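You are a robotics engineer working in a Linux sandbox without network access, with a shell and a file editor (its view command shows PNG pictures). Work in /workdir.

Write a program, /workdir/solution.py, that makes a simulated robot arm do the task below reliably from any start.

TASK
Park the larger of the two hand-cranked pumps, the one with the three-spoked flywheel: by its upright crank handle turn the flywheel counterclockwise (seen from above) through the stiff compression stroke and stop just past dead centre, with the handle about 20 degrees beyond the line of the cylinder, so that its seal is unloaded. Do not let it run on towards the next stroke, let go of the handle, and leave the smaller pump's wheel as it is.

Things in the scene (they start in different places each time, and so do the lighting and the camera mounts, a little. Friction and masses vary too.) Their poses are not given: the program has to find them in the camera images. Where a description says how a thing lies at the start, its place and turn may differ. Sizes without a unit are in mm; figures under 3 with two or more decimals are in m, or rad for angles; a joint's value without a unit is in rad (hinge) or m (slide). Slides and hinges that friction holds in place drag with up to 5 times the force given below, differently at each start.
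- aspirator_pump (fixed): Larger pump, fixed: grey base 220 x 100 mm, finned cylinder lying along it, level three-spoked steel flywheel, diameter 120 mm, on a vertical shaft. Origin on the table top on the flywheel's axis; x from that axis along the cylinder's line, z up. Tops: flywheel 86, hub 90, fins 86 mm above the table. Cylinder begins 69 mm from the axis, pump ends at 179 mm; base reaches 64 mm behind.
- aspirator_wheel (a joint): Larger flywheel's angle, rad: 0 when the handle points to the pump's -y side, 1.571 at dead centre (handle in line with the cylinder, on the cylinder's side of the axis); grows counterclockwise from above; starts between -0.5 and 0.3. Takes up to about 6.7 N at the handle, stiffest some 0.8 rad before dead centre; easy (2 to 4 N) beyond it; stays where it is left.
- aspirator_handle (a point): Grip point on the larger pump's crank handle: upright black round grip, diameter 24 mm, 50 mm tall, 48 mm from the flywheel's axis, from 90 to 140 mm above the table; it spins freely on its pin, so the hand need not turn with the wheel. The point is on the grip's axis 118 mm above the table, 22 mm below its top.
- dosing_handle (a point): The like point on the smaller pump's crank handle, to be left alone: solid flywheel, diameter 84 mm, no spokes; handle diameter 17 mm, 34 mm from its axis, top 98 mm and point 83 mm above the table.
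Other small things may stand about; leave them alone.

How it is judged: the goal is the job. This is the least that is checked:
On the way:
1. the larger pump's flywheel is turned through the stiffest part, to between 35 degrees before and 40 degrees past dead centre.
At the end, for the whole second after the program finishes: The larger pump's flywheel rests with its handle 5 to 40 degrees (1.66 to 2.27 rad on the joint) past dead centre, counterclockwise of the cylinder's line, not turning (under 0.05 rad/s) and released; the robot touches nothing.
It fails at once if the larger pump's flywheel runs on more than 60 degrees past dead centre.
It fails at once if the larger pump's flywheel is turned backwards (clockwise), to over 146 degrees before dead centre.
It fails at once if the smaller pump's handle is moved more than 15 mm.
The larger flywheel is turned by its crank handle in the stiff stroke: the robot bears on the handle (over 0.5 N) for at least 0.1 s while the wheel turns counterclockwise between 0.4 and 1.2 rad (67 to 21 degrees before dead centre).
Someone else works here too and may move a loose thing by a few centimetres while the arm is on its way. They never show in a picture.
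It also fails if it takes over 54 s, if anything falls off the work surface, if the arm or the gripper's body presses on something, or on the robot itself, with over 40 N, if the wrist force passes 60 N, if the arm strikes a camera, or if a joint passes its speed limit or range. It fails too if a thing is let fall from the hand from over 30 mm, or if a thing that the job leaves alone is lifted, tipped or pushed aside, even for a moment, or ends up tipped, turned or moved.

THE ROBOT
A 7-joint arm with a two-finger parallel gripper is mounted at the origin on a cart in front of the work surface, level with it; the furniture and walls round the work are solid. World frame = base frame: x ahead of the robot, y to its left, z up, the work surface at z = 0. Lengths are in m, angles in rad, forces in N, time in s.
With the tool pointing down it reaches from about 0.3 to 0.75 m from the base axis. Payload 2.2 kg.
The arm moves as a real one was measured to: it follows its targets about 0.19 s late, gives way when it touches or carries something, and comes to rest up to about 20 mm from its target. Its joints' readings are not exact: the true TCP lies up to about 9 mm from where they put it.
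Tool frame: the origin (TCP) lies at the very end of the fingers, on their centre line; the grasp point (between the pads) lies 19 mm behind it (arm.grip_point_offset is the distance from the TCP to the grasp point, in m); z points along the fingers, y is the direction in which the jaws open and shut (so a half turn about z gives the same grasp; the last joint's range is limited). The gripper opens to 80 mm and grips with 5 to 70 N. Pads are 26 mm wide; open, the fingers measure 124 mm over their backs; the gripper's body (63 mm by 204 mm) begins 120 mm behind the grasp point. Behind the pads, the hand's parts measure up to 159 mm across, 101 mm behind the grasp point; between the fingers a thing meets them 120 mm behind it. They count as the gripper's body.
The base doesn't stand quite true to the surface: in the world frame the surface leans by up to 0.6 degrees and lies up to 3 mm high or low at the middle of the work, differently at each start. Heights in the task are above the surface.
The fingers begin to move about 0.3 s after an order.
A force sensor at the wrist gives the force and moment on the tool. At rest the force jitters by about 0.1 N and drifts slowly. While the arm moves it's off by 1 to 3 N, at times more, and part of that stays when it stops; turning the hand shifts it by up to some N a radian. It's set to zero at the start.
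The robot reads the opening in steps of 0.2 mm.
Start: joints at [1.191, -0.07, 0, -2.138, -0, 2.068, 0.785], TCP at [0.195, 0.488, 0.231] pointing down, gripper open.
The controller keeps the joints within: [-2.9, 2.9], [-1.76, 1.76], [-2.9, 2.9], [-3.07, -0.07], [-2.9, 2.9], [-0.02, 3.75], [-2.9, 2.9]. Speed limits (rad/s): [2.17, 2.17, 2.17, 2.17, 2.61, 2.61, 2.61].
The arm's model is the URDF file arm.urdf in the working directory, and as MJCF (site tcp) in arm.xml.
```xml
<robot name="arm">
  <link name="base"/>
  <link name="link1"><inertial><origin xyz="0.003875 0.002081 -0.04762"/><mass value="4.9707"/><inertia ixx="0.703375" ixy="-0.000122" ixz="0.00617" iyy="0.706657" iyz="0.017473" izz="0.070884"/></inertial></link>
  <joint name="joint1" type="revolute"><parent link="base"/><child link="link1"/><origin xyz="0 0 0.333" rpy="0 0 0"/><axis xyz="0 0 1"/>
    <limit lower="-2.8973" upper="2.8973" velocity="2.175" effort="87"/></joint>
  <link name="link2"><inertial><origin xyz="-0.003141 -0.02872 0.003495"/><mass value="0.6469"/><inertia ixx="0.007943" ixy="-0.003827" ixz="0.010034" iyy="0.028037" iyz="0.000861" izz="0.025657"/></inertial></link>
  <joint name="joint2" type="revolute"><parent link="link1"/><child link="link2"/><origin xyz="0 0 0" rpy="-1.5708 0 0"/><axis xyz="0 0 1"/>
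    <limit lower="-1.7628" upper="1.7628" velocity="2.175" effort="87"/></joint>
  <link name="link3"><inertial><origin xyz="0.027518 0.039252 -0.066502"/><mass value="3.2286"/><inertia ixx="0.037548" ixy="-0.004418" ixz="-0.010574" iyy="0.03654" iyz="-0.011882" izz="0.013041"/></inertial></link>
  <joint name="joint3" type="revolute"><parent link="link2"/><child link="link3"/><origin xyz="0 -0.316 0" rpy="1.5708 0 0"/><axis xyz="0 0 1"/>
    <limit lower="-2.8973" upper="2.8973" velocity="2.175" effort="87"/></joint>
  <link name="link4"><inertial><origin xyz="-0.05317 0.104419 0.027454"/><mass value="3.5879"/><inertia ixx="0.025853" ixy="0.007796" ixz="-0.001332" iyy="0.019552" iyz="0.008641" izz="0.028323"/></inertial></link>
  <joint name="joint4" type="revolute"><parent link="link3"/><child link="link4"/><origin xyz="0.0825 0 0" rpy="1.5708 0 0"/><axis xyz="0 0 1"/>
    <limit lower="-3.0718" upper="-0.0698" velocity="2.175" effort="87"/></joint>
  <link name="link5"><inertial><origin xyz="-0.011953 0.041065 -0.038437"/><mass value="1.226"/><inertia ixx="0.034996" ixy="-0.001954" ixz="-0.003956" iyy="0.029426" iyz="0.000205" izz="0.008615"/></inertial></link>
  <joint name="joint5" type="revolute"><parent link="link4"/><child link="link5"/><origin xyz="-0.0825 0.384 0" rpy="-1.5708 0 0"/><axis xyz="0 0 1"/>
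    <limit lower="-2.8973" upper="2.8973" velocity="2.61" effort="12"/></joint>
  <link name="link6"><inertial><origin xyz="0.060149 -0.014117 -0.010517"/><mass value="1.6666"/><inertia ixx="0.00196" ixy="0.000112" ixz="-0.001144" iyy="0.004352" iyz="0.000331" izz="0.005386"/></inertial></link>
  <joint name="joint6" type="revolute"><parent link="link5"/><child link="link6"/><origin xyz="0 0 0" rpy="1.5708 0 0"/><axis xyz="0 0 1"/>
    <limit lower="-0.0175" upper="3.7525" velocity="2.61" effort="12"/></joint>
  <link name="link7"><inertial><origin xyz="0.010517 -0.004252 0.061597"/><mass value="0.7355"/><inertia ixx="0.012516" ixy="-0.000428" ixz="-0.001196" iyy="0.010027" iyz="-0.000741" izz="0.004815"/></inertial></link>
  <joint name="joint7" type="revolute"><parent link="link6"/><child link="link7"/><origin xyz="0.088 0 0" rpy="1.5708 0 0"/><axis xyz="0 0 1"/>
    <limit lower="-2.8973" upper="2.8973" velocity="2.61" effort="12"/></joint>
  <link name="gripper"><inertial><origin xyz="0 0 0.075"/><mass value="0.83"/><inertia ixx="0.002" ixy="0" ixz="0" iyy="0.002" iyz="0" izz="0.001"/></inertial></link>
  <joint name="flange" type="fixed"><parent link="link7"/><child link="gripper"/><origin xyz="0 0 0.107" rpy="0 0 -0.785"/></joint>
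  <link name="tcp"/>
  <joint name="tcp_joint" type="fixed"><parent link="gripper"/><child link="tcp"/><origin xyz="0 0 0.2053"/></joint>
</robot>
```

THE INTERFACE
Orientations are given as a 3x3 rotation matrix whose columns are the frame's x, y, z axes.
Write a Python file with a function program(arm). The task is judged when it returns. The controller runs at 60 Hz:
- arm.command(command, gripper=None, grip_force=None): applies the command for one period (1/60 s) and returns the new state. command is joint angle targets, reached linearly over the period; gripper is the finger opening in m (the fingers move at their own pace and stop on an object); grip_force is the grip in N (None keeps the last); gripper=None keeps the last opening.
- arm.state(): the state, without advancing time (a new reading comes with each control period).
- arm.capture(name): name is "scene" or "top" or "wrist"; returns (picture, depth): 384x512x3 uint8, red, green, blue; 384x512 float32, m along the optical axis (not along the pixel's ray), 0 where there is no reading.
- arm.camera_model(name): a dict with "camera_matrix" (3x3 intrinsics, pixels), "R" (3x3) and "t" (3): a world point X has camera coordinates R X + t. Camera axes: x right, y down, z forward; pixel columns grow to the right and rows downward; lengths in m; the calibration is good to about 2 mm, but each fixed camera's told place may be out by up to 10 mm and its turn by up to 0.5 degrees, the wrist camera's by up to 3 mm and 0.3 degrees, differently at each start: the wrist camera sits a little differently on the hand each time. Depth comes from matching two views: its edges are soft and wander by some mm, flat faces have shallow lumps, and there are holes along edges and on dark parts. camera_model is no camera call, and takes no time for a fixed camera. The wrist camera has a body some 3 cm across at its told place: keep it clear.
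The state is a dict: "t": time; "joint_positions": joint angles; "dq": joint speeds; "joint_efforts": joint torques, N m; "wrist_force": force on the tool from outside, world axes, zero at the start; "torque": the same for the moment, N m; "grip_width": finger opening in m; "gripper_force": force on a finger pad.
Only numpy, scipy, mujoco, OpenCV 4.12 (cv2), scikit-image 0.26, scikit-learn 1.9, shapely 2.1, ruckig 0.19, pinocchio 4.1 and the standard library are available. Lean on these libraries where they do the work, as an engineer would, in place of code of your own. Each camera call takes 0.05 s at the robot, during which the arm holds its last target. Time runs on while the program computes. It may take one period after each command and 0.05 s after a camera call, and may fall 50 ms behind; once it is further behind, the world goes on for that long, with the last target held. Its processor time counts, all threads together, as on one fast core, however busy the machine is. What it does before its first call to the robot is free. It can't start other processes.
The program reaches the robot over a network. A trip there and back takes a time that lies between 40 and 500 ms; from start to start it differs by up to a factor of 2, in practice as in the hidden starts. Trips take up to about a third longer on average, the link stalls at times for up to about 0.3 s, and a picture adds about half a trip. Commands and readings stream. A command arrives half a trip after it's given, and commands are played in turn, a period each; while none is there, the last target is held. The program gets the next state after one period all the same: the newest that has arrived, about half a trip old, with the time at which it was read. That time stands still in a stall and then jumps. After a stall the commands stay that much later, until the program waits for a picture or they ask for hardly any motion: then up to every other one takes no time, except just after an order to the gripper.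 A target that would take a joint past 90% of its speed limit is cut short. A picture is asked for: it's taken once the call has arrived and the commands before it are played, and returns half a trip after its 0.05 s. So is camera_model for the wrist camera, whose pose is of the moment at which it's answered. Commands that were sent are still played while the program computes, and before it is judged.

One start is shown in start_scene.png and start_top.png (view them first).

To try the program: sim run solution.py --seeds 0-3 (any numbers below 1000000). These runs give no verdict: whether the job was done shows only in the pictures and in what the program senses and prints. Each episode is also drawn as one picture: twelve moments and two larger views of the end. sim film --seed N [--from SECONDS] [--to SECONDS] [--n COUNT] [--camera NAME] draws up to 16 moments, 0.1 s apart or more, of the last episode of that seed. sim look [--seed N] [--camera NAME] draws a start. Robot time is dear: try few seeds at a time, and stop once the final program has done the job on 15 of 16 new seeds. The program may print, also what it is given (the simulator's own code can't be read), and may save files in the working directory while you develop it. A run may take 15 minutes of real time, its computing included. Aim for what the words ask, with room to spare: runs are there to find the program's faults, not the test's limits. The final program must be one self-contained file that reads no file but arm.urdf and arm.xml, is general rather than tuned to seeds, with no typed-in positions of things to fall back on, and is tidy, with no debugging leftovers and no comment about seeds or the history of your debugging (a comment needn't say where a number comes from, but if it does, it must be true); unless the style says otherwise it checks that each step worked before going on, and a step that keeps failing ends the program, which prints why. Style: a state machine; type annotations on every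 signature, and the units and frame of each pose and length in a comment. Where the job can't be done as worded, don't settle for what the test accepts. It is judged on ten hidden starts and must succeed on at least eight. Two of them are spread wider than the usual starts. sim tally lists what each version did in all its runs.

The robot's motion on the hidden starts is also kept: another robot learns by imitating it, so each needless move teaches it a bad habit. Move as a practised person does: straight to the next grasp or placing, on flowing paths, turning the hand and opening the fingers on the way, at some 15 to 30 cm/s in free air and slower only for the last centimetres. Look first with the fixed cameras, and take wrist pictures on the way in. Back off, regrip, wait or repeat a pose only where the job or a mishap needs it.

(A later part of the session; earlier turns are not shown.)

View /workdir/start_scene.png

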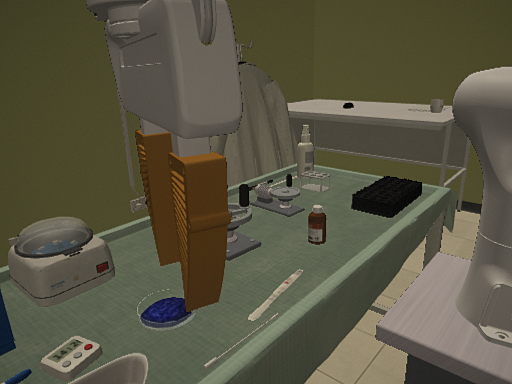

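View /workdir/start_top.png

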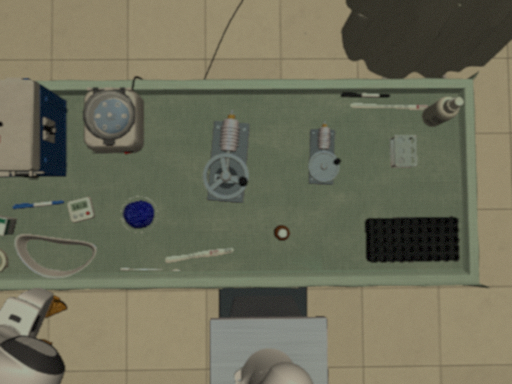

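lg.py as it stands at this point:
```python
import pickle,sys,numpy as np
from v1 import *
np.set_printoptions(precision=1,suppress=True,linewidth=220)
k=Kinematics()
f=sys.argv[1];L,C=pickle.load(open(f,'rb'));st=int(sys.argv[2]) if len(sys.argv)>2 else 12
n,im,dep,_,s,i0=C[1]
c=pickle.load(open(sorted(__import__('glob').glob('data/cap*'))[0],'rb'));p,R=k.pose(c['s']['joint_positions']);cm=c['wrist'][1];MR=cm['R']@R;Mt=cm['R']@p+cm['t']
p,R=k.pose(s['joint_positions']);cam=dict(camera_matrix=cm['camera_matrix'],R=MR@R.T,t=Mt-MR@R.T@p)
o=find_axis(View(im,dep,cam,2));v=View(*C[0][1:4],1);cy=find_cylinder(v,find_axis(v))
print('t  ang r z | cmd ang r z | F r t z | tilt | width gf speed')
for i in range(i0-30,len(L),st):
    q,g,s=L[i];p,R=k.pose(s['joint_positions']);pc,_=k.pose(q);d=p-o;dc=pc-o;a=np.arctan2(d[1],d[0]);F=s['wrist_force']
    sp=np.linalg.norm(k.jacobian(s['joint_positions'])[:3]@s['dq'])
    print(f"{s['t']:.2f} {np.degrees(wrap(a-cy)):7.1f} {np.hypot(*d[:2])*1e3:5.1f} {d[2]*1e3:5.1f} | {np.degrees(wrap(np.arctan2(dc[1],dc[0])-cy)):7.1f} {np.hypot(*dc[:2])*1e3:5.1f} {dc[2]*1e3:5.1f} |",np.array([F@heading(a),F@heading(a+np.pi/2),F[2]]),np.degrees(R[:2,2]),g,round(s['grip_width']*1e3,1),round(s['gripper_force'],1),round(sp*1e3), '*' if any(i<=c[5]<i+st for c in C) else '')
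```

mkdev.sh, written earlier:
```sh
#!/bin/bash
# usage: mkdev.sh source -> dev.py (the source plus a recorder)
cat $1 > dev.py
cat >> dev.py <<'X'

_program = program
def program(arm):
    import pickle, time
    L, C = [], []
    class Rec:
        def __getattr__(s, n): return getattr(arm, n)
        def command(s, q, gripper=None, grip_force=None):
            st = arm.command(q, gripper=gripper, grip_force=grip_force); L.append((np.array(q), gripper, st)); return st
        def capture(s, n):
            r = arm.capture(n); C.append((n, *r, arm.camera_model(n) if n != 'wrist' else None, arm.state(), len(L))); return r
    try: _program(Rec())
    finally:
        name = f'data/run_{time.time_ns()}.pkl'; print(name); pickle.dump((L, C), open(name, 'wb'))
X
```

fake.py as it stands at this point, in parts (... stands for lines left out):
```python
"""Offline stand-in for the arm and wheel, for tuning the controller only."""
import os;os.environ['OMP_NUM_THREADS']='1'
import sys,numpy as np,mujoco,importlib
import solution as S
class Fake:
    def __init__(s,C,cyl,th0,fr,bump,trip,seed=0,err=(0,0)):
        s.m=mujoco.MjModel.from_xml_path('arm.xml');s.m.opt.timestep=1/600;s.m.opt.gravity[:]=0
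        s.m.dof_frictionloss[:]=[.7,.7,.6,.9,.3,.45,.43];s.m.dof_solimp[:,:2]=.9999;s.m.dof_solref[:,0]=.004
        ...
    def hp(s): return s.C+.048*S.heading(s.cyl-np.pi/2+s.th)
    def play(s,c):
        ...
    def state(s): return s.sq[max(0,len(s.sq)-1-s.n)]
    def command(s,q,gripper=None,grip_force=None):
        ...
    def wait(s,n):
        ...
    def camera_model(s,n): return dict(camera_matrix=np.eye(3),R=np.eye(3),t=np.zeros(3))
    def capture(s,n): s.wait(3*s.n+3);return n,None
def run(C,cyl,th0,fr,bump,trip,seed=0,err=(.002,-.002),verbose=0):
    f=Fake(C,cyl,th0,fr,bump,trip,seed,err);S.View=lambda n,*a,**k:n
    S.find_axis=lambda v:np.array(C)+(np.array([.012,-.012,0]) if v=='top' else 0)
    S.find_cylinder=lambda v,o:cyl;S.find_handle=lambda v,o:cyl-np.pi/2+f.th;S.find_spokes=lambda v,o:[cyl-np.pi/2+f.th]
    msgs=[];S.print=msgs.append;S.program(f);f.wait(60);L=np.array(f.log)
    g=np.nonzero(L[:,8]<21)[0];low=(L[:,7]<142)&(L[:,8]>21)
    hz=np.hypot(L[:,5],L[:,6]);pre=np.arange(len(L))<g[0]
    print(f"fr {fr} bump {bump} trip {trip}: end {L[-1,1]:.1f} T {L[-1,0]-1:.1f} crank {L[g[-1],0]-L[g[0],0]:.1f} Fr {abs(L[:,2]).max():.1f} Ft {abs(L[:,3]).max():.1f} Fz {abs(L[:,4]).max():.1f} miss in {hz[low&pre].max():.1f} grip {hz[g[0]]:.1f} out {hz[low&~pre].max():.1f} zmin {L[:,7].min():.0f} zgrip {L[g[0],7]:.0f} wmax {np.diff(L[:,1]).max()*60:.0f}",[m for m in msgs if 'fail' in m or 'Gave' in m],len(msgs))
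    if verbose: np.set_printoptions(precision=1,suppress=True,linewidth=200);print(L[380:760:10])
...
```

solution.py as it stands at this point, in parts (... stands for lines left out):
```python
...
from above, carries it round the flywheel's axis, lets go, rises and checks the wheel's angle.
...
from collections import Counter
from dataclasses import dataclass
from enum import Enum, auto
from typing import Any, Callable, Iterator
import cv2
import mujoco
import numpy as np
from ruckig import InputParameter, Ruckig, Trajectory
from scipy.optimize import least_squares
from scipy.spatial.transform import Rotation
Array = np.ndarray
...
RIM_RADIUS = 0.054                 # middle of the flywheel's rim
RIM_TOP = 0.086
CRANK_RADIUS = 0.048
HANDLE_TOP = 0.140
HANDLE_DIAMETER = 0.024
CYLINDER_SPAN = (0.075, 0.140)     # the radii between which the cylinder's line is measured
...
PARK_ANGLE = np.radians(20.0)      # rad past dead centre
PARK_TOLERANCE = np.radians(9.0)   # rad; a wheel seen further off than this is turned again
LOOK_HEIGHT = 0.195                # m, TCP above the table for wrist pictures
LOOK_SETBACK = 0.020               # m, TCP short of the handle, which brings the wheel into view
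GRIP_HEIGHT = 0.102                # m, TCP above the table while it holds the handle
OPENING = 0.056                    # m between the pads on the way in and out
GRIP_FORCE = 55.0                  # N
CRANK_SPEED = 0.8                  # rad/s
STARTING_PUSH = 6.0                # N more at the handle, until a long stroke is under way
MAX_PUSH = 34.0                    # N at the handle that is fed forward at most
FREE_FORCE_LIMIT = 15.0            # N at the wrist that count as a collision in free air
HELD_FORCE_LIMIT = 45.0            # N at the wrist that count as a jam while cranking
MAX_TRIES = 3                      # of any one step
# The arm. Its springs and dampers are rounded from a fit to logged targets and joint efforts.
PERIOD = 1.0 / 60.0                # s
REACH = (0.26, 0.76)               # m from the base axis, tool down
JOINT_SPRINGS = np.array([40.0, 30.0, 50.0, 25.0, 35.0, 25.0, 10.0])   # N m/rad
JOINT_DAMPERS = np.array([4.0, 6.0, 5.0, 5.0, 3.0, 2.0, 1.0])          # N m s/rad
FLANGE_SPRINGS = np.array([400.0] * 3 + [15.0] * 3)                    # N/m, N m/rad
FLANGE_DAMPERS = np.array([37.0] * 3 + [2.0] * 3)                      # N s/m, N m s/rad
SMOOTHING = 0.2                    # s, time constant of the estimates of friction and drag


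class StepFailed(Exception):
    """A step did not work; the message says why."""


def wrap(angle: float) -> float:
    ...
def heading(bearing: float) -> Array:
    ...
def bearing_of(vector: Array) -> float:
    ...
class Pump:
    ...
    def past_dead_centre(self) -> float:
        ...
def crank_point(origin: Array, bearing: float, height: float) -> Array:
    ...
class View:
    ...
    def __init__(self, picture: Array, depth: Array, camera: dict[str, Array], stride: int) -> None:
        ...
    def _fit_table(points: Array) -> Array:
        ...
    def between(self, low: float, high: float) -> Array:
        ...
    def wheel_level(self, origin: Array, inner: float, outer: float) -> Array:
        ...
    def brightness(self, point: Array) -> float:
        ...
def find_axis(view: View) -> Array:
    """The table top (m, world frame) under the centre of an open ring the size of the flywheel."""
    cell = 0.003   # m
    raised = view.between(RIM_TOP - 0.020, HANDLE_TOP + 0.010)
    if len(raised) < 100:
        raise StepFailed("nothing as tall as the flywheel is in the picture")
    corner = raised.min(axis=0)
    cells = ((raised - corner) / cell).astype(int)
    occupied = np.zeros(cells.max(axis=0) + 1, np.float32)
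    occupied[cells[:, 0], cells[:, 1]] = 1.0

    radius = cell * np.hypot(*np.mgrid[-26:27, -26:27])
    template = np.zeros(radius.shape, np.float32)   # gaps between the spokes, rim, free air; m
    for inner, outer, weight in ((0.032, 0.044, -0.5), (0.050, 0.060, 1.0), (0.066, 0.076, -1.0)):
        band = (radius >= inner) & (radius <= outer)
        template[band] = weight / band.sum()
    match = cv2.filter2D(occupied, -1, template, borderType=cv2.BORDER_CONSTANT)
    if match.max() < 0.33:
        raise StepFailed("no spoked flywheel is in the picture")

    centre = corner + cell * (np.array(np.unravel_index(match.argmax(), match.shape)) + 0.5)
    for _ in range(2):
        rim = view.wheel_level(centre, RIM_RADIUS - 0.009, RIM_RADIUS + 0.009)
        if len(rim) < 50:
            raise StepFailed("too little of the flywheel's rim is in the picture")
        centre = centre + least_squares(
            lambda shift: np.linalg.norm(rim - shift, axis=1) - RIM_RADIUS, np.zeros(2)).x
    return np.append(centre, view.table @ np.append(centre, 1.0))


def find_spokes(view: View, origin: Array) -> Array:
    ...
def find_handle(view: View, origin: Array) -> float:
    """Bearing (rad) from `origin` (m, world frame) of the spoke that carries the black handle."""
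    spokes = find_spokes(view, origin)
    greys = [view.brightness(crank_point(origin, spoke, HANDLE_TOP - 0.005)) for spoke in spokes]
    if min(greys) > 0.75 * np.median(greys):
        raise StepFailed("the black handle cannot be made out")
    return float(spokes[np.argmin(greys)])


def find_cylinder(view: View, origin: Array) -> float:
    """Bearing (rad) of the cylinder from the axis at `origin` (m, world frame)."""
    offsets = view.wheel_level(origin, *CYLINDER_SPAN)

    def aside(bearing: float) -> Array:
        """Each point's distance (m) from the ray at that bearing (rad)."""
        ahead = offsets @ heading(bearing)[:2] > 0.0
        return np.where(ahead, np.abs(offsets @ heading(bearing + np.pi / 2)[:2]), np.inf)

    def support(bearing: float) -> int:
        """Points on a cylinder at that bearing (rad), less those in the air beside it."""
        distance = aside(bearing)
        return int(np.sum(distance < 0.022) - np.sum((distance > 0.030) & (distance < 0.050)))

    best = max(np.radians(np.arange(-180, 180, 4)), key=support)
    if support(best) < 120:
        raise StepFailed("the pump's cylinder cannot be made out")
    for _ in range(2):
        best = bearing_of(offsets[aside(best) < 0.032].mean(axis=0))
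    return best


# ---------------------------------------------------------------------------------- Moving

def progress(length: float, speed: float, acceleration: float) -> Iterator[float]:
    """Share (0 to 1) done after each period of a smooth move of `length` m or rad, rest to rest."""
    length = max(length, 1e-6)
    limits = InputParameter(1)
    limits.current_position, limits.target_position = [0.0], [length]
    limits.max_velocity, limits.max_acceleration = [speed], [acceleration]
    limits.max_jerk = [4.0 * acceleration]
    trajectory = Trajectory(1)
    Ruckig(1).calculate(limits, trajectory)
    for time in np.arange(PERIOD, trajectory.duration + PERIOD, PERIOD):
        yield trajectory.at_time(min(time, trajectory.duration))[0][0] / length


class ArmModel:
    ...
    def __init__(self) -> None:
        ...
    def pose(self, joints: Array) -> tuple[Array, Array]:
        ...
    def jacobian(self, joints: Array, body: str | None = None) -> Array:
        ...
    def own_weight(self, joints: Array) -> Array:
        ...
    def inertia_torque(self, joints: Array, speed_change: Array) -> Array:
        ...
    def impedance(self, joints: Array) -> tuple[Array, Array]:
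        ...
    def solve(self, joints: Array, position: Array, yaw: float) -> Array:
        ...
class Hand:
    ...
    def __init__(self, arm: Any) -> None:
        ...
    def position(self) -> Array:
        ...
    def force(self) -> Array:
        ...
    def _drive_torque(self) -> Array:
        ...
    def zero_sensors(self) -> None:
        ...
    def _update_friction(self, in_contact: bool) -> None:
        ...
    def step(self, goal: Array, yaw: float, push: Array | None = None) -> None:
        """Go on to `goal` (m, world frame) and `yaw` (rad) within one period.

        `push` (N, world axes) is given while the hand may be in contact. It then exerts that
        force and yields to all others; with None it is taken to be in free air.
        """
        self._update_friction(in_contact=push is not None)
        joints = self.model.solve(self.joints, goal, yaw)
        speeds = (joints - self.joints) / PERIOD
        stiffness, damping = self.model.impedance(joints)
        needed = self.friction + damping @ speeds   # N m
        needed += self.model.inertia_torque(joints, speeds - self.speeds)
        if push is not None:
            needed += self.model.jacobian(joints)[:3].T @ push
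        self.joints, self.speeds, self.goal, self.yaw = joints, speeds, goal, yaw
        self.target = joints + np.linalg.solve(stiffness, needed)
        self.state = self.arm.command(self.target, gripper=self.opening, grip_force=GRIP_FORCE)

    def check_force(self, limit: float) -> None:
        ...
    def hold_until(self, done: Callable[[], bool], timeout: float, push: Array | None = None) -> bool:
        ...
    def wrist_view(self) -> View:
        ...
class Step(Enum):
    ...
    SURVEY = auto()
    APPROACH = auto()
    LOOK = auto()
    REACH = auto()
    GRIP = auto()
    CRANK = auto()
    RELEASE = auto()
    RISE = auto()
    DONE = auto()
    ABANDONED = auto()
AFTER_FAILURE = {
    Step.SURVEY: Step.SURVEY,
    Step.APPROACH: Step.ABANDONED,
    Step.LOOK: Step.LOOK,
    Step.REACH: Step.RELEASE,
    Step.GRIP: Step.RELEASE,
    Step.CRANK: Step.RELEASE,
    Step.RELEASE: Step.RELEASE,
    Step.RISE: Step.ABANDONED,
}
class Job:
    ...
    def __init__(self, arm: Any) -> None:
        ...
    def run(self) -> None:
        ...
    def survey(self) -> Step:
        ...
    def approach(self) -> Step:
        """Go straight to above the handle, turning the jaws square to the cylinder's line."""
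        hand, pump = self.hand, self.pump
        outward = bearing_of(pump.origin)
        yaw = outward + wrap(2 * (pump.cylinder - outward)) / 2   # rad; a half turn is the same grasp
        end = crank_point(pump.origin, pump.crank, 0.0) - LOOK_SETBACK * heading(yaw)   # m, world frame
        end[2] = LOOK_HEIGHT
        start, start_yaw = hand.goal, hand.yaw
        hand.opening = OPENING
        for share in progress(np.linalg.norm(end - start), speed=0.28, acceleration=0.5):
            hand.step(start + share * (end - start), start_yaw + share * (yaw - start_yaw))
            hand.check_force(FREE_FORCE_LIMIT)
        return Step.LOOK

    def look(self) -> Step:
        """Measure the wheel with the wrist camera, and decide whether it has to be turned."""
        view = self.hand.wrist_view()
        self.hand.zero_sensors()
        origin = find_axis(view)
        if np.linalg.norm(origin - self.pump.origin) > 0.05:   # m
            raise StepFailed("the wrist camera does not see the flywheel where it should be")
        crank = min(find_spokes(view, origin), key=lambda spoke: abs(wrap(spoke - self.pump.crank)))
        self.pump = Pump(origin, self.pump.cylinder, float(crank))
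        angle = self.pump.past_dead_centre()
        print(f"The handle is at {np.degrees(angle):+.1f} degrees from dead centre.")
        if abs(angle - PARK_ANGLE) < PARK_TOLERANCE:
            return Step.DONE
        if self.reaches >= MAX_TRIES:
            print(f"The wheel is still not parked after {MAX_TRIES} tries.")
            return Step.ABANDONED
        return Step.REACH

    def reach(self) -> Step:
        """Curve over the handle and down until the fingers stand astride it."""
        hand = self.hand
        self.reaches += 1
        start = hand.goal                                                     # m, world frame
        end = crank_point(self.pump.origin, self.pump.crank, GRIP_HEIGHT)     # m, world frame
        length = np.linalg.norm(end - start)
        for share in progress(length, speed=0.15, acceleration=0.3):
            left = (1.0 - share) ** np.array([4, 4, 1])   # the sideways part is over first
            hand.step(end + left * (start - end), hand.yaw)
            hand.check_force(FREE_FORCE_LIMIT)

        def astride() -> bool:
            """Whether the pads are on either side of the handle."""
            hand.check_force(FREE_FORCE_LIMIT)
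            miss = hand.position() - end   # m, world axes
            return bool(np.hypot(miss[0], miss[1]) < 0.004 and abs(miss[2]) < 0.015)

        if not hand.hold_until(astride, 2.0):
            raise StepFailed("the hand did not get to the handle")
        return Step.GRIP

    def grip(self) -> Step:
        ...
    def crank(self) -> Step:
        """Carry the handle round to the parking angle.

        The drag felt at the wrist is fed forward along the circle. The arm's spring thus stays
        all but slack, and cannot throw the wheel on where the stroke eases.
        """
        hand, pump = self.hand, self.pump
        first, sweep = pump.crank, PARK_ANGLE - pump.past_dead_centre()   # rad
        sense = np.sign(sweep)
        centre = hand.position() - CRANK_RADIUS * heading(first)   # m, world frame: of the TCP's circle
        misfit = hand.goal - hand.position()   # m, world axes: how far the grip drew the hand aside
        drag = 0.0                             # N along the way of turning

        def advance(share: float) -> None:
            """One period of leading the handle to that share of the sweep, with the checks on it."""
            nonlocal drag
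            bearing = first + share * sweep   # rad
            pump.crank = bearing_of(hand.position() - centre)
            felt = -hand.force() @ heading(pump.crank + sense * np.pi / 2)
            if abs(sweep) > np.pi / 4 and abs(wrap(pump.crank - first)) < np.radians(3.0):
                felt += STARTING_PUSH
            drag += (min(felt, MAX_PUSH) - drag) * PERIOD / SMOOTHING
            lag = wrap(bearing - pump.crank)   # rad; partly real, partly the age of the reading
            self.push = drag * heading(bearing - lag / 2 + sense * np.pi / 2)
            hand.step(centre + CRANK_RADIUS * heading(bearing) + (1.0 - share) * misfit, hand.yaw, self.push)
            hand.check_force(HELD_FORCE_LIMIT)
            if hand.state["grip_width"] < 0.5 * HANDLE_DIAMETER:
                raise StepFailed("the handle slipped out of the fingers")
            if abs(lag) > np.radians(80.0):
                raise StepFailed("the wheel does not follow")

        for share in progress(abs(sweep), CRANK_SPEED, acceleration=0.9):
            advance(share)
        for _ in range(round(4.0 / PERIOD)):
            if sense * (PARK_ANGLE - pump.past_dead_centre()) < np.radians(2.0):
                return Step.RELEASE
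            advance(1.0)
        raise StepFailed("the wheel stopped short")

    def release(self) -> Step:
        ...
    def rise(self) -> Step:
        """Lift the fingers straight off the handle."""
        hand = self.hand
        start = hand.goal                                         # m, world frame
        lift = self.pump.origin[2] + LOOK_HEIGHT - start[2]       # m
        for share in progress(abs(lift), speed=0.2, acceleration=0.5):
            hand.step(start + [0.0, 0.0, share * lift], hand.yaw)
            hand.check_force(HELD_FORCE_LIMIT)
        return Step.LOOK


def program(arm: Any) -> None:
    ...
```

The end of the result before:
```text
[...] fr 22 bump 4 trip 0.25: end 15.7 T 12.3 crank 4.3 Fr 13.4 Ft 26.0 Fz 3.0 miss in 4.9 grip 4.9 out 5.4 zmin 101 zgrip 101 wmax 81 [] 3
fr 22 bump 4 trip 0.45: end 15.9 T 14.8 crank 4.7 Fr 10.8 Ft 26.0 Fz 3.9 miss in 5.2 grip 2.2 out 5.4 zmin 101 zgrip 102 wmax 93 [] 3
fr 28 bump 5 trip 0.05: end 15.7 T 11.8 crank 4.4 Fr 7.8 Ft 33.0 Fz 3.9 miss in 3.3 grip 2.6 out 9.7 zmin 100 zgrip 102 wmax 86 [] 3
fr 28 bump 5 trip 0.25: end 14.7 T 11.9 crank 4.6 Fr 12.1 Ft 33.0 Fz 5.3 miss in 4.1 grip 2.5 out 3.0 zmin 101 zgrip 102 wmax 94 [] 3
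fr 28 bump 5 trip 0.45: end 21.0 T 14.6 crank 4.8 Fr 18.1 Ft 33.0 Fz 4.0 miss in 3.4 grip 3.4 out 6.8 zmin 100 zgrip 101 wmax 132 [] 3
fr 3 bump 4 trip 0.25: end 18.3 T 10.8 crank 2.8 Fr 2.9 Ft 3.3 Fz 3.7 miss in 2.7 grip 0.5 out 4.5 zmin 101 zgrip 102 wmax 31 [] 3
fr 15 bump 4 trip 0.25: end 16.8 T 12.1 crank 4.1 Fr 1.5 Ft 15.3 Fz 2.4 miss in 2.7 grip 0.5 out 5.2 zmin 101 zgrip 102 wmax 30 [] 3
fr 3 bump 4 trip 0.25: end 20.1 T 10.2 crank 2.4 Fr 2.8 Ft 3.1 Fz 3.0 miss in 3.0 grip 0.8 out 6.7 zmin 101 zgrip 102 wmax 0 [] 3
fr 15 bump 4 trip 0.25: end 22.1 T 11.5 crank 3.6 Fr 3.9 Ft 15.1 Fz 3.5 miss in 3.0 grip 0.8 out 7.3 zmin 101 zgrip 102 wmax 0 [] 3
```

```bash
cd /workdir; ./mkdev.sh solution.py; sim run dev.py --seeds 2-4 | tee out.txt; f=$(grep -o 'data/run.*pkl' out.txt | head -2); for x in $f; do python lg.py $x 10; done
```

```text
seed 2: ran (13.39 s)
  peaks (forces smoothed over 0.04 s; joint_speed as a share of its limit): {'wrist_N': 18.24, 'joint_speed': 0.32}
  printed:
    The handle is at -87.2 degrees from dead centre.
    The handle is at +25.7 degrees from dead centre.
    The pump is parked.
    data/run_1799218009491893420.pkl
seed 3: ran (15.57 s)
  peaks (forces smoothed over 0.04 s; joint_speed as a share of its limit): {'wrist_N': 22.65, 'joint_speed': 0.35}
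  printed:
    The handle is at -113.4 degrees from dead centre.
    The handle is at +20.9 degrees from dead centre.
    The pump is parked.
    data/run_1799218015081952875.pkl
seed 4: ran (14.14 s)
  peaks (forces smoothed over 0.04 s; joint_speed as a share of its limit): {'wrist_N': 20.72, 'joint_speed': 0.29}
  printed:
    The handle is at -91.4 degrees from dead centre.
    The handle is at +26.9 degrees from dead centre.
    The pump is parked.
    data/run_1799218011884584134.pkl
seed 2 drawn, picture: /workdir/pics/film_19_2.png
seed 3 drawn, picture: /workdir/pics/film_19_3.png
seed 4 drawn, picture: /workdir/pics/film_19_4.png
3 run
t  ang r z | cmd ang r z | F r t z | tilt | width gf speed
2.80  -174.6  89.7 196.5 |  -117.4  33.6 194.2 | [ 0.8  1.3 -2.4] [0.7 0.3] 0.056 56.0 0.0 255 
2.96  -156.4  62.5 193.1 |  -106.2  34.4 194.4 | [0.2 1.5 0.3] [0.6 0.2] 0.056 56.0 0.0 197 
3.11  -135.1  48.5 191.5 |  -103.1  34.6 193.8 | [-0.4  0.2 -0.1] [0.4 0.2] 0.056 56.0 0.0 133 
3.69  -109.8  41.4 189.9 |   -95.8  34.5 191.8 | [0.3 0.2 0.3] [0.2 0.1] 0.056 56.0 0.0 5 *
3.85  -109.4  41.2 189.8 |   -93.1  35.5 186.7 | [ 0.3 -0.1  0.4] [0.2 0.1] 0.056 56.0 0.0 1 
4.03  -109.0  41.1 189.7 |   -84.2  39.2 173.6 | [0.2 0.1 0.1] [0.2 0.1] 0.056 56.0 0.0 9 
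4.20  -106.0  42.0 187.1 |   -78.9  42.2 154.8 | [ 0.4 -0.6  0.8] [-0.1  0.1] 0.056 56.0 0.0 35 
4.36   -99.5  42.9 179.7 |   -77.8  43.8 134.1 | [ 1.1 -0.7  0.1] [-0.3  0.1] 0.056 56.0 0.0 77 
4.53   -89.1  43.4 165.3 |   -79.5  45.8 116.4 | [ 0.9 -1.   0.9] [-0.3  0. ] 0.056 56.0 0.0 107 
4.68   -83.1  43.3 148.3 |   -81.0  47.0 107.1 | [0.7 0.1 1.5] [-0.2  0. ] 0.056 56.0 0.0 128 
4.87   -82.3  44.5 124.8 |   -81.9  47.5 104.2 | [-0.   0.2 -0.3] [-0.2  0. ] 0.056 56.0 0.0 120 
5.03   -84.2  46.4 109.2 |   -82.3  47.8 102.3 | [ 0.5 -0.7 -1.4] [-0.1  0. ] 0.056 56.0 0.0 65 
5.20   -85.7  47.5 103.0 |   -83.3  48.1 100.4 | [ 0.2 -0.1 -0.7] [-0.1  0. ] 0.0 56.0 0.0 14 
5.33   -86.1  47.7 102.3 |   -83.5  47.6 101.1 | [ 0.3 -0.2  0. ] [-0.  0.] 0.0 56.0 0.0 3 
5.53   -87.0  48.0 101.5 |   -83.6  47.3 101.3 | [ 0.3 -0.5  0.3] [-0.1 -0. ] 0.0 56.0 0.0 9 
5.70   -87.7  48.1 100.8 |   -83.8  47.1 101.2 | [0.2 0.  0.3] [-0.1 -0. ] 0.0 49.8 0.0 2 
5.87   -87.7  47.8 100.8 |   -83.3  47.0 101.7 | [ 0.5 -0.   0.3] [-0.1 -0. ] 0.0 33.6 0.0 1 
6.03   -86.0  44.2 101.2 |   -80.1  45.9 103.2 | [-0.6 -1.2  3. ] [ 0.5 -0.1] 0.0 20.6 55.0 4 
6.20   -86.0  44.2 101.2 |   -67.9  47.5 108.4 | [-1.1 -1.1  2.5] [ 0.5 -0.1] 0.0 20.6 55.0 0 
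6.37   -86.0  44.2 101.2 |   -60.2  49.2 110.9 | [-1.1 -1.5  2.6] [ 0.5 -0.1] 0.0 20.6 55.0 1 
6.53   -85.7  44.2 101.3 |   -49.3  52.6 113.8 | [-1.6 -3.7  0.5] [ 0.5 -0.1] 0.0 20.6 55.0 1 
6.69   -85.5  44.2 101.4 |   -39.2  57.3 114.3 | [-2.1 -5.2 -1.7] [ 0.5 -0.1] 0.0 20.6 55.0 0 
6.87   -85.0  44.1 101.5 |   -28.6  63.9 114.2 | [-1.6 -9.3 -1.2] [ 0.5 -0.1] 0.0 20.6 55.0 1 
7.02   -84.6  44.0 101.6 |   -18.2  74.6 117.7 | [  0.3 -14.3   2. ] [ 0.5 -0.1] 0.0 20.6 55.0 1 
7.20   -81.3  44.1 101.6 |   -10.3  82.5 121.1 | [  2.  -16.6   2.3] [ 0.6 -0.1] 0.0 20.6 55.0 34 
7.36   -70.2  44.7 101.8 |    -5.0  81.7 120.7 | [ -0.7 -17.7   1.1] [ 0.8 -0.1] 0.0 20.6 55.0 69 
7.53   -54.7  45.9 101.9 |     3.4  80.2 120.5 | [ -4.3 -16.3   1.7] [ 1. -0.] 0.0 20.6 55.0 63 
7.67   -46.9  46.6 102.0 |    11.1  80.4 120.5 | [ -5.2 -17.    1.3] [ 0.6 -0. ] 0.0 20.6 55.0 30 
7.87   -40.3  47.0 102.0 |    20.2  80.0 119.4 | [ -4.8 -18.6   1. ] [0.2 0.1] 0.0 20.6 55.0 29 
8.00   -35.0  47.4 102.1 |    28.1  80.9 118.9 | [ -4.1 -17.9   1.4] [0.1 0.1] 0.0 20.6 55.0 35 
8.19   -26.0  48.0 102.1 |    35.7  81.7 118.5 | [ -2.4 -17.7   1.1] [0.1 0.1] 0.0 20.6 55.0 44 
8.37   -16.3  48.7 102.2 |    43.4  81.1 116.5 | [ -3.3 -17.7   0.6] [0.2 0.2] 0.0 20.6 55.0 50 
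8.53    -6.7  49.5 102.3 |    49.6  79.9 114.8 | [ -3.4 -16.    0.4] [0.3 0.3] 0.0 20.6 55.0 49 
8.70     2.8  50.2 102.3 |    54.9  77.4 112.6 | [ -3.3 -15.8   0.2] [0.4 0.4] 0.0 20.6 55.0 50 
8.87    11.9  50.8 102.4 |    59.1  74.5 111.0 | [ -4.1 -14.8   0.9] [0.4 0.4] 0.0 20.6 55.1 46 
9.03    19.4  51.2 102.4 |    62.0  70.9 109.7 | [ -4.4 -14.2   0.6] [0.4 0.4] 0.0 20.6 55.1 34 
9.20    24.5  51.5 102.4 |    62.7  68.6 108.8 | [ -3.  -13.5   0.1] [0.3 0.4] 0.0 20.6 55.0 20 
9.37    27.1  51.5 102.4 |    62.7  67.1 108.2 | [ -2.3 -13.3   0.8] [0.3 0.4] 0.0 20.6 55.0 9 
9.53    27.9  51.5 102.3 |    62.9  68.9 108.9 | [ -2.  -13.8   1. ] [0.2 0.4] 0.056 20.6 55.0 1 
9.62    27.8  51.5 102.3 |    32.9  52.5 106.5 | [ -1.7 -13.4   1. ] [0.2 0.4] 0.056 20.6 55.0 0 
9.83    27.9  51.4 102.3 |    32.0  52.5 106.4 | [ -1.3 -13.5   0.8] [0.2 0.3] 0.056 20.6 55.0 1 
10.03    27.4  51.4 102.3 |    31.2  52.3 106.3 | [-1.2 -5.9  0.7] [-0.1  0.3] 0.056 20.6 55.0 2 
10.20    27.7  51.1 101.9 |    31.2  52.7 106.3 | [-0.3 -0.7 -0. ] [-0.2  0.3] 0.056 33.9 0.0 7 
10.36    29.1  50.9 101.9 |    30.8  52.5 116.5 | [ 0.1 -0.4 -0. ] [-0.2  0.3] 0.056 49.6 0.0 4 
10.53    29.5  50.9 101.9 |    30.3  52.2 138.8 | [-0.2 -0.2 -0.3] [-0.2  0.3] 0.056 55.8 0.0 1 
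10.70    29.6  51.3 102.2 |    29.8  52.4 163.4 | [ 0.1  0.3 -0.3] [-0.1  0.3] 0.056 56.0 0.0 13 
10.84    30.0  53.2 105.7 |    29.0  50.4 187.8 | [-0.5 -0.9 -0.9] [-0.1  0.3] 0.056 56.0 0.0 51 
11.02    30.4  55.5 122.3 |    27.9  48.7 199.1 | [-0.5 -0.  -0.3] [-0.3  0.3] 0.056 56.0 0.0 139 
11.20    30.7  56.3 151.8 |    26.9  47.4 202.5 | [0.3 0.3 0.9] [-0.3  0.3] 0.056 56.0 0.0 172 
11.36    30.6  54.8 176.9 |    26.2  47.1 205.1 | [-0.6 -1.1 -0.1] [-0.3  0.3] 0.056 56.0 0.0 134 
t  ang r z | cmd ang r z | F r t z | tilt | width gf speed
3.72   171.0 103.3 194.7 |  -128.1  55.4 193.1 | [-1.4  0.4  0.4] [ 0.4 -0. ] 0.056 56.0 0.0 284 
3.87  -170.8  75.6 192.3 |  -125.8  57.3 193.2 | [ 0.   0.  -0.7] [ 0.3 -0.1] 0.056 56.0 0.0 233 
4.04  -146.0  63.2 189.7 |  -125.0  57.9 192.2 | [-0.7  1.9 -0.1] [ 0.4 -0.1] 0.056 56.0 0.0 137 
4.69  -128.4  61.1 188.4 |  -122.1  58.0 190.7 | [ 0.1 -0.1  0. ] [ 0.5 -0.2] 0.056 56.0 0.0 2 *
4.88  -128.3  61.0 188.4 |  -120.8  53.9 185.3 | [ 0.1 -0.2 -0.2] [ 0.5 -0.2] 0.056 56.0 0.0 1 
5.03  -128.3  61.0 188.4 |  -113.9  49.0 172.6 | [ 0.2 -0.1 -0.3] [ 0.5 -0.2] 0.056 56.0 0.0 1 
5.20  -127.0  60.4 187.2 |  -109.7  46.8 155.4 | [ 0.4 -0.1 -0.2] [ 0.5 -0.2] 0.056 56.0 0.0 22 
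5.38  -124.9  58.3 180.9 |  -108.8  45.3 135.9 | [-0.1  0.5  0.4] [-0.1  0. ] 0.056 56.0 0.0 61 
5.54  -121.9  55.2 168.1 |  -105.5  43.8 118.4 | [-0.6  0.8 -1.1] [-0.8  0.3] 0.056 56.0 0.0 100 
5.70  -118.1  52.3 151.7 |  -105.2  43.4 108.9 | [-0.  -1.1  0.7] [-1.   0.4] 0.056 56.0 0.0 113 
5.88  -111.7  48.7 132.8 |  -108.9  44.1 105.2 | [-0.4 -1.1 -0.3] [-0.7  0.3] 0.056 56.0 0.0 116 
6.04  -107.2  47.0 115.7 |  -110.7  44.4 102.9 | [1.  0.4 0.1] [-0.4  0.2] 0.056 56.0 0.0 88 
6.19  -106.8  46.8 105.9 |  -111.5  44.6 102.5 | [ 0.3  0.7 -0.4] [-0.2  0.1] 0.056 56.0 0.0 44 
6.37  -108.9  47.2 101.7 |  -112.6  44.7 102.8 | [-0.  -0.1 -0.5] [-0.2  0.1] 0.0 56.0 0.0 17 
6.53  -110.1  47.5 100.0 |  -112.8  44.6 103.5 | [ 0.3 -0.2  0.1] [-0.2  0.1] 0.0 56.0 0.0 9 
6.71  -110.7  47.6  99.2 |  -113.3  44.3 104.3 | [ 0.1 -0.  -0.1] [-0.1  0.1] 0.0 56.0 0.0 3 
6.83  -110.8  47.6  98.9 |  -113.8  44.5 105.3 | [ 0.3 -0.2  0. ] [-0.1  0.1] 0.0 56.0 0.0 2 
7.04  -110.5  47.3  98.9 |  -114.6  44.9 105.9 | [ 0.4  0.2 -0.1] [-0.1  0. ] 0.0 49.1 0.0 2 
7.21  -110.4  47.1  99.0 |  -115.1  45.3 106.7 | [ 0.1  0.  -0.1] [-0.  0.] 0.0 32.9 0.0 2 
7.32  -112.0  43.5  99.0 |  -115.2  46.6 107.3 | [ 0.8 -0.  -0.1] [0.  0.2] 0.0 22.2 8.0 32 
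7.53  -111.9  43.7  99.0 |  -105.0  46.5 109.9 | [-0.9 -0.  -0.8] [0.  0.1] 0.0 20.6 55.0 1 
7.69  -111.9  43.7  99.0 |   -97.4  47.7 111.3 | [-0.9  0.  -1.2] [0. 0.] 0.0 20.6 55.0 1 
7.86  -111.8  43.7  99.1 |   -92.0  49.1 111.8 | [-0.8 -0.7 -1.3] [0.1 0. ] 0.0 20.6 55.0 1 
8.04  -111.5  43.6  99.1 |   -82.8  52.6 113.1 | [-0.7 -3.4 -1.3] [ 0.2 -0. ] 0.0 20.6 55.0 0 
8.21  -111.3  43.6  99.2 |   -71.6  57.2 114.6 | [-0.8 -4.6 -1.4] [ 0.2 -0. ] 0.0 20.6 55.0 1 
8.36  -111.2  43.7  99.2 |   -60.8  62.0 115.7 | [-1.5 -5.8 -1. ] [ 0.2 -0. ] 0.0 20.6 55.0 1 
8.54  -110.9  43.7  99.3 |   -49.5  68.9 117.2 | [-1.7 -8.2 -1.8] [ 0.2 -0. ] 0.0 20.6 55.0 1 
8.70  -110.4  43.6  99.4 |   -39.3  77.3 116.4 | [ -0.7 -12.7  -1.4] [ 0.2 -0. ] 0.0 20.6 55.0 2 
8.88  -109.9  43.4  99.5 |   -29.5  88.8 119.5 | [  1.7 -18.5   0.5] [ 0.2 -0. ] 0.0 20.6 55.0 1 
9.04  -104.5  43.6  99.6 |   -21.8  92.5 120.4 | [  1.7 -19.8   0.1] [0.1 0. ] 0.0 20.6 55.0 52 
9.19   -91.3  44.4  99.8 |   -13.1  89.5 119.1 | [ -0.4 -19.8   0.9] [ 0.3 -0.1] 0.0 20.6 55.0 78 
9.38   -72.9  46.1 100.1 |    -2.4  88.5 118.2 | [ -7.4 -21.3   0.5] [ 0.4 -0.1] 0.0 20.6 55.0 74 
9.53   -63.0  47.0 100.2 |     7.5  89.6 117.6 | [ -7.4 -20.9   1.9] [0.1 0. ] 0.0 20.6 55.0 31 
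9.71   -57.0  47.2 100.3 |    15.2  91.9 116.8 | [ -4.7 -22.2   1. ] [-0.3  0.2] 0.0 20.6 55.0 31 
9.87   -50.1  47.6 100.3 |    23.3  93.6 115.4 | [ -3.7 -22.4   0.8] [-0.3  0.2] 0.0 20.6 55.0 42 
10.03   -41.2  48.3 100.5 |    31.4  94.7 113.5 | [ -4.5 -22.4  -0.2] [-0.2  0.1] 0.0 20.6 55.0 46 
10.20   -32.0  49.2 100.6 |    39.7  95.2 111.1 | [ -4.6 -22.6   0.5] [-0.1  0.1] 0.0 20.6 55.0 48 
10.37   -22.5  50.0 100.6 |    47.0  95.5 109.3 | [ -6.2 -22.4  -0.2] [0.  0.1] 0.0 20.6 55.0 50 
10.54   -12.4  50.8 100.7 |    54.8  93.7 106.5 | [ -5.5 -21.2   1.2] [0.1 0. ] 0.0 20.6 55.0 52 
10.71    -2.7  51.6 100.7 |    60.7  91.4 104.2 | [ -5.8 -20.1   0.3] [0.2 0. ] 0.0 20.6 55.0 52 
10.88     6.6  52.1 100.7 |    65.2  88.5 102.3 | [ -6.1 -19.7   0.8] [0.1 0. ] 0.0 20.6 55.0 48 
11.04    14.6  52.5 100.6 |    68.2  85.6 101.8 | [ -6.5 -18.9   1.8] [0.  0.1] 0.0 20.6 55.0 38 
11.21    20.2  52.7 100.5 |    70.4  82.4 101.6 | [ -5.9 -18.1   3.3] [-0.2  0.1] 0.0 20.6 55.0 23 
11.36    23.0  52.7 100.4 |    71.6  79.8 102.6 | [ -5.7 -18.    3.6] [-0.3  0.2] 0.0 20.6 55.0 12 
11.54    24.2  52.6 100.3 |    67.1  73.2 106.1 | [ -4.8 -18.2   3.7] [-0.4  0.2] 0.056 20.6 55.0 1 
11.68    24.2  52.6 100.3 |    28.4  50.1 107.4 | [ -4.  -18.2   3.4] [-0.4  0.2] 0.056 20.6 55.0 0 
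11.88    24.2  52.5 100.3 |    29.1  49.6 109.5 | [ -3.3 -18.3   3. ] [-0.4  0.2] 0.056 20.6 55.0 1 
12.04    23.0  52.3 100.5 |    27.8  49.9 109.3 | [ 0.4 -6.3 -1. ] [-0.4  0.1] 0.056 20.6 55.0 4 
12.21    22.8  52.3 100.5 |    27.2  52.0 108.3 | [-0.6 -0.1 -0.2] [-0.4  0.1] 0.056 28.4 0.0 5 
12.38    23.1  52.4 100.5 |    28.8  50.7 113.1 | [-0.2 -0.3 -0.3] [-0.4  0.1] 0.056 44.5 0.0 1 
12.54    23.1  52.4 100.5 |    29.0  50.1 130.7 | [-0.1 -0.1 -0.3] [-0.4  0.1] 0.056 55.5 0.0 1 
12.68    23.1  52.4 100.5 |    28.5  51.4 153.9 | [-0.  -0.2 -0.5] [-0.4  0.1] 0.056 56.0 0.0 1 
12.88    23.1  53.0 102.1 |    28.8  51.4 178.8 | [-0.1 -0.2 -0.9] [-0.2  0.1] 0.056 56.0 0.0 34 
13.01    22.8  54.5 110.4 |    29.4  50.3 197.1 | [ 0.2  0.2 -1.1] [ 0.2 -0. ] 0.056 56.0 0.0 97 
13.21    22.8  55.0 138.1 |    29.9  49.2 201.1 | [-1.1  0.5 -0.8] [ 0.5 -0.1] 0.056 56.0 0.0 166 
13.38    23.2  54.3 165.9 |    30.3  48.7 203.9 | [ 1.1 -1.3  2.1] [ 0.5 -0.1] 0.056 56.0 0.0 158 
13.54    23.8  52.8 187.2 |    30.4  48.7 205.5 | [-1.2 -0.7 -1. ] [ 0.2 -0. ] 0.056 56.0 0.0 86 *
```

```bash
cd /workdir; python - <<'E'
s=open('solution.py').read()
def rep(a,b,n=1):
    global s
    assert s.count(a)==n,(a,s.count(a))
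    s=s.replace(a,b)
rep('''def progress(length: float, speed: float, acceleration: float) -> Iterator[float]:
    """Share (0 to 1) done after each period of a smooth move of `length` m or rad, rest to rest."""
''','''def progress(length: float, speed: float, acceleration: float, braking: float) -> Iterator[float]:
    """Share (0 to 1) done after each period of a smooth move from rest to rest.

    `length` is in m or rad; `speed` is in the same per s, `acceleration` and `braking` per s^2.
    """
''')
rep('''    limits.max_velocity, limits.max_acceleration = [speed], [acceleration]
    limits.max_jerk = [4.0 * acceleration]
''','''    limits.max_acceleration, limits.min_acceleration = [acceleration], [-braking]
    limits.max_velocity, limits.max_jerk = [speed], [4.0 * acceleration]
''')
rep("speed=0.28, acceleration=0.5)","speed=0.28, acceleration=0.5, braking=0.5)")
rep("speed=0.2, acceleration=0.5)","speed=0.2, acceleration=0.5, braking=0.5)")
rep("CRANK_SPEED, acceleration=0.9)","CRANK_SPEED, acceleration=0.9, braking=0.45)")
rep("self.model.inertia_torque(joints, speeds - self.speeds)","self.model.inertia_torque(joints, np.clip(speeds - self.speeds, -MAX_KICK, MAX_KICK))")
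rep("SMOOTHING = 0.2 ","MAX_KICK = 4.0 * PERIOD            # rad/s, the most change of speed per period that is fed forward\nSMOOTHING = 0.2 ")
a=s.index("        length = np.linalg.norm(end - start)\n");b=s.index("        return Step.GRIP")
s=s[:a]+'''
        def lined_up() -> bool:
            """Whether the hand is over the handle and has run into nothing."""
            hand.check_force(FREE_FORCE_LIMIT)
            return bool(np.linalg.norm((hand.position() - end)[:2]) < 0.006)   # m

        for share in progress(np.linalg.norm(end - start), speed=0.16, acceleration=0.35, braking=0.3):
            left = (1.0 - share) ** np.array([4, 4, 1])   # the sideways part is over first
            hand.step(end + left * (start - end), hand.yaw)
            if lined_up() and share > 0.93:
                hand.opening = 0.0   # the fingers answer late: they start as the hand arrives
        if hand.opening != 0.0 and not hand.hold_until(lined_up, 2.0):
            raise StepFailed("the hand did not get to the handle")
'''+s[b:]
rep('''def find_cylinder(''','''def follow_handle(view: View, origin: Array, expected: float) -> float:
    """Bearing (rad) from `origin` (m, world frame) of the spoke on which the handle stands.

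    If a finger hides the handle, it is the spoke nearest to the `expected` bearing (rad).
    """
    spokes = find_spokes(view, origin)
    tall = view.between(HANDLE_TOP - 0.020, HANDLE_TOP + 0.008)
    counts = [np.sum(np.linalg.norm(tall - crank_point(origin, spoke, 0.0)[:2], axis=1) < HANDLE_DIAMETER / 2)
              for spoke in spokes]
    if max(counts) >= 40:
        return float(spokes[np.argmax(counts)])
    return float(min(spokes, key=lambda spoke: abs(wrap(spoke - expected))))


def find_cylinder(''')
rep('''        crank = min(find_spokes(view, origin), key=lambda spoke: abs(wrap(spoke - self.pump.crank)))
        self.pump = Pump(origin, self.pump.cylinder, float(crank))
''','''        self.pump = Pump(origin, self.pump.cylinder, follow_handle(view, origin, self.pump.crank))
''')
open('solution.py','w').write(s)
s=open('fake.py').read().replace("S.find_spokes=lambda v,o:[cyl-np.pi/2+f.th]","S.follow_handle=lambda v,o,e:cyl-np.pi/2+f.th");open('fake.py','w').write(s)
E
cat > marg.py <<'E'
import os;os.environ['OMP_NUM_THREADS']='1'
import pickle,sys,glob,cv2,numpy as np,re
src=open('solution.py').read()
src=src.replace("    if match.max() <","    LOG.append(('ring',round(float(match.max()),2)))\n    if match.max() <").replace("    if support(best) <","    LOG.append(('cyl',support(best)))\n    if support(best) <").replace("    if max(counts) >=","    LOG.append([int(c) for c in counts])\n    if max(counts) >=").replace("    if min(greys) >","    LOG.append(('grey',round(min(greys)/float(np.median(greys)),2)))\n    if min(greys) >")
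import types;S=types.ModuleType('S');sys.modules['S']=S;S.LOG=[];exec(src,S.__dict__)
k=S.ArmModel()
c=pickle.load(open(sorted(glob.glob('data/cap*'))[0],'rb'));p,R=k.pose(c['s']['joint_positions']);cm=c['wrist'][1];MR=cm['R']@R;Mt=cm['R']@p+cm['t'];K=cm['camera_matrix']
for f in sys.argv[1:]:
    L,C=pickle.load(open(f,'rb'));S.LOG.clear()
    v=S.View(*C[0][1:4],1);o=S.find_axis(v);cy=S.find_cylinder(v,o);a=S.find_handle(v,o);o0=o
    for n,im,dep,_,s,i0 in C[1:]:
        p,R=k.pose(s['joint_positions']);v=S.View(im,dep,dict(camera_matrix=K,R=MR@R.T,t=Mt-MR@R.T@p),2);o=S.find_axis(v);a=S.follow_handle(v,o,a)
    print(o0[:2].round(2),round(np.degrees(cy)),'d',round(1e3*np.linalg.norm(o-o0)),'own',round(np.degrees(S.wrap(a-S.find_cylinder(v,o))),1),S.LOG[:-1])
E
python marg.py data/run*; python fake.py
```

```text
[0.51 0.11] -45 d 9 own 17.9 [('ring', 0.69), ('cyl', 303), ('grey', 0.22), ('ring', 0.71), [0, 0, 259], ('ring', 0.61), [236, 0, 0]]
[0.49 0.06] -33 d 12 own 18.8 [('ring', 0.68), ('cyl', 309), ('grey', 0.21), ('ring', 0.7), [0, 1, 245], ('ring', 0.58), [213, 0, 0]]
[ 0.46 -0.15] 41 d 19 own 19.7 [('ring', 0.56), ('cyl', 305), ('grey', 0.24), ('ring', 0.78), [0, 0, 272], ('ring', 0.61), [0, 239, 0]]
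[0.49 0.16] -6 d 19 own 10.0 [('ring', 0.63), ('cyl', 339), ('grey', 0.31), ('ring', 0.76), [0, 0, 274], ('ring', 0.61), [267, 0, 0]]
[ 0.46 -0.15] 41 d 20 own 14.9 [('ring', 0.56), ('cyl', 305), ('grey', 0.24), ('ring', 0.76), [0, 0, 265], ('ring', 0.64), [245, 0, 0]]
[0.49 0.06] -33 d 13 own 6.4 [('ring', 0.68), ('cyl', 309), ('grey', 0.21), ('ring', 0.72), [0, 0, 234], ('ring', 0.62), [247, 0, 0], ('ring', 0.54), [220, 0, 1], ('ring', 0.63), [229, 0, 0]]
[ 0.54 -0.18] -22 d 3 own -1.5 [('ring', 0.59), ('cyl', 309), ('grey', 0.38), ('ring', 0.74), [0, 0, 265], ('ring', 0.6), [236, 0, 1], ('ring', 0.59), [232, 0, 2], ('ring', 0.51), [209, 0, 0]]
[0.49 0.06] -33 d 12 own 24.9 [('ring', 0.68), ('cyl', 309), ('grey', 0.21), ('ring', 0.73), [0, 0, 229], ('ring', 0.65), [223, 0, 1]]
[0.49 0.16] -6 d 19 own 25.4 [('ring', 0.63), ('cyl', 339), ('grey', 0.31), ('ring', 0.75), [0, 0, 268], ('ring', 0.6), [256, 0, 0]]
[ 0.54 -0.18] -22 d 4 own 21.1 [('ring', 0.59), ('cyl', 309), ('grey', 0.38), ('ring', 0.75), [0, 0, 251], ('ring', 0.63), [240, 0, 0]]
fr 21 bump 4 trip 0.3: end 16.9 T 13.8 crank 5.3 Fr 8.4 Ft 25.0 Fz 4.0 miss in 3.7 grip 3.7 out 3.4 zmin 101 zgrip 102 wmax 91 [] 3
fr 2.5 bump 4 trip 0.05: end 18.8 T 12.2 crank 5.1 Fr 5.6 Ft 6.5 Fz 3.3 miss in 3.4 grip 1.4 out 3.9 zmin 102 zgrip 102 wmax 72 [] 3
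fr 2.5 bump 4 trip 0.25: end 21.3 T 12.4 crank 5.3 Fr 4.9 Ft 6.5 Fz 3.6 miss in 4.0 grip 3.7 out 7.4 zmin 102 zgrip 102 wmax 69 [] 3
fr 2.5 bump 4 trip 0.45: end 20.6 T 15.0 crank 5.5 Fr 7.9 Ft 6.5 Fz 3.3 miss in 3.5 grip 3.1 out 5.3 zmin 99 zgrip 100 wmax 84 [] 3
fr 12 bump 4 trip 0.05: end 18.0 T 10.4 crank 4.1 Fr 5.2 Ft 16.0 Fz 3.3 miss in 2.8 grip 1.9 out 4.5 zmin 102 zgrip 103 wmax 64 [] 3
fr 12 bump 4 trip 0.25: end 18.6 T 12.4 crank 4.3 Fr 7.4 Ft 15.9 Fz 3.1 miss in 2.4 grip 2.3 out 4.0 zmin 100 zgrip 102 wmax 86 [] 3
fr 12 bump 4 trip 0.45: end 18.7 T 12.9 crank 4.5 Fr 5.9 Ft 16.0 Fz 2.2 miss in 3.0 grip 2.9 out 3.3 zmin 101 zgrip 102 wmax 83 [] 3
fr 22 bump 4 trip 0.05: end 15.7 T 10.3 crank 4.5 Fr 4.6 Ft 26.0 Fz 2.5 miss in 4.4 grip 4.5 out 5.8 zmin 100 zgrip 100 wmax 67 [] 3
fr 22 bump 4 trip 0.25: end 15.6 T 12.3 crank 4.7 Fr 11.1 Ft 26.0 Fz 2.5 miss in 3.8 grip 3.9 out 5.8 zmin 101 zgrip 101 wmax 84 [] 3
fr 22 bump 4 trip 0.45: end 15.8 T 15.0 crank 4.9 Fr 10.2 Ft 26.0 Fz 4.2 miss in 5.5 grip 2.1 out 5.8 zmin 101 zgrip 101 wmax 85 [] 3
fr 28 bump 5 trip 0.05: end 15.2 T 11.8 crank 4.8 Fr 8.3 Ft 33.0 Fz 4.3 miss in 3.3 grip 2.4 out 8.9 zmin 100 zgrip 102 wmax 88 [] 3
fr 28 bump 5 trip 0.25: end 15.1 T 12.0 crank 5.0 Fr 11.2 Ft 33.0 Fz 5.0 miss in 4.2 grip 2.6 out 4.4 zmin 101 zgrip 102 wmax 91 [] 3
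fr 28 bump 5 trip 0.45: end 15.1 T 14.5 crank 5.2 Fr 17.8 Ft 33.0 Fz 3.8 miss in 3.5 grip 3.1 out 6.9 zmin 98 zgrip 99 wmax 133 [] 3
fr 3 bump 4 trip 0.25: end 18.7 T 10.2 crank 2.6 Fr 2.2 Ft 3.3 Fz 2.7 miss in 2.6 grip 2.2 out 5.2 zmin 101 zgrip 101 wmax 66 [] 3
fr 15 bump 4 trip 0.25: end 16.8 T 11.7 crank 4.0 Fr 1.6 Ft 15.3 Fz 2.1 miss in 2.6 grip 2.2 out 5.0 zmin 101 zgrip 101 wmax 27 [] 3
fr 3 bump 4 trip 0.25: end 21.0 T 10.1 crank 2.6 Fr 4.6 Ft 3.1 Fz 2.0 miss in 3.0 grip 2.3 out 7.7 zmin 101 zgrip 102 wmax 46 [] 3
fr 15 bump 4 trip 0.25: end 22.5 T 11.2 crank 3.7 Fr 4.6 Ft 15.1 Fz 3.7 miss in 3.0 grip 2.3 out 6.9 zmin 101 zgrip 102 wmax 0 [] 3
```

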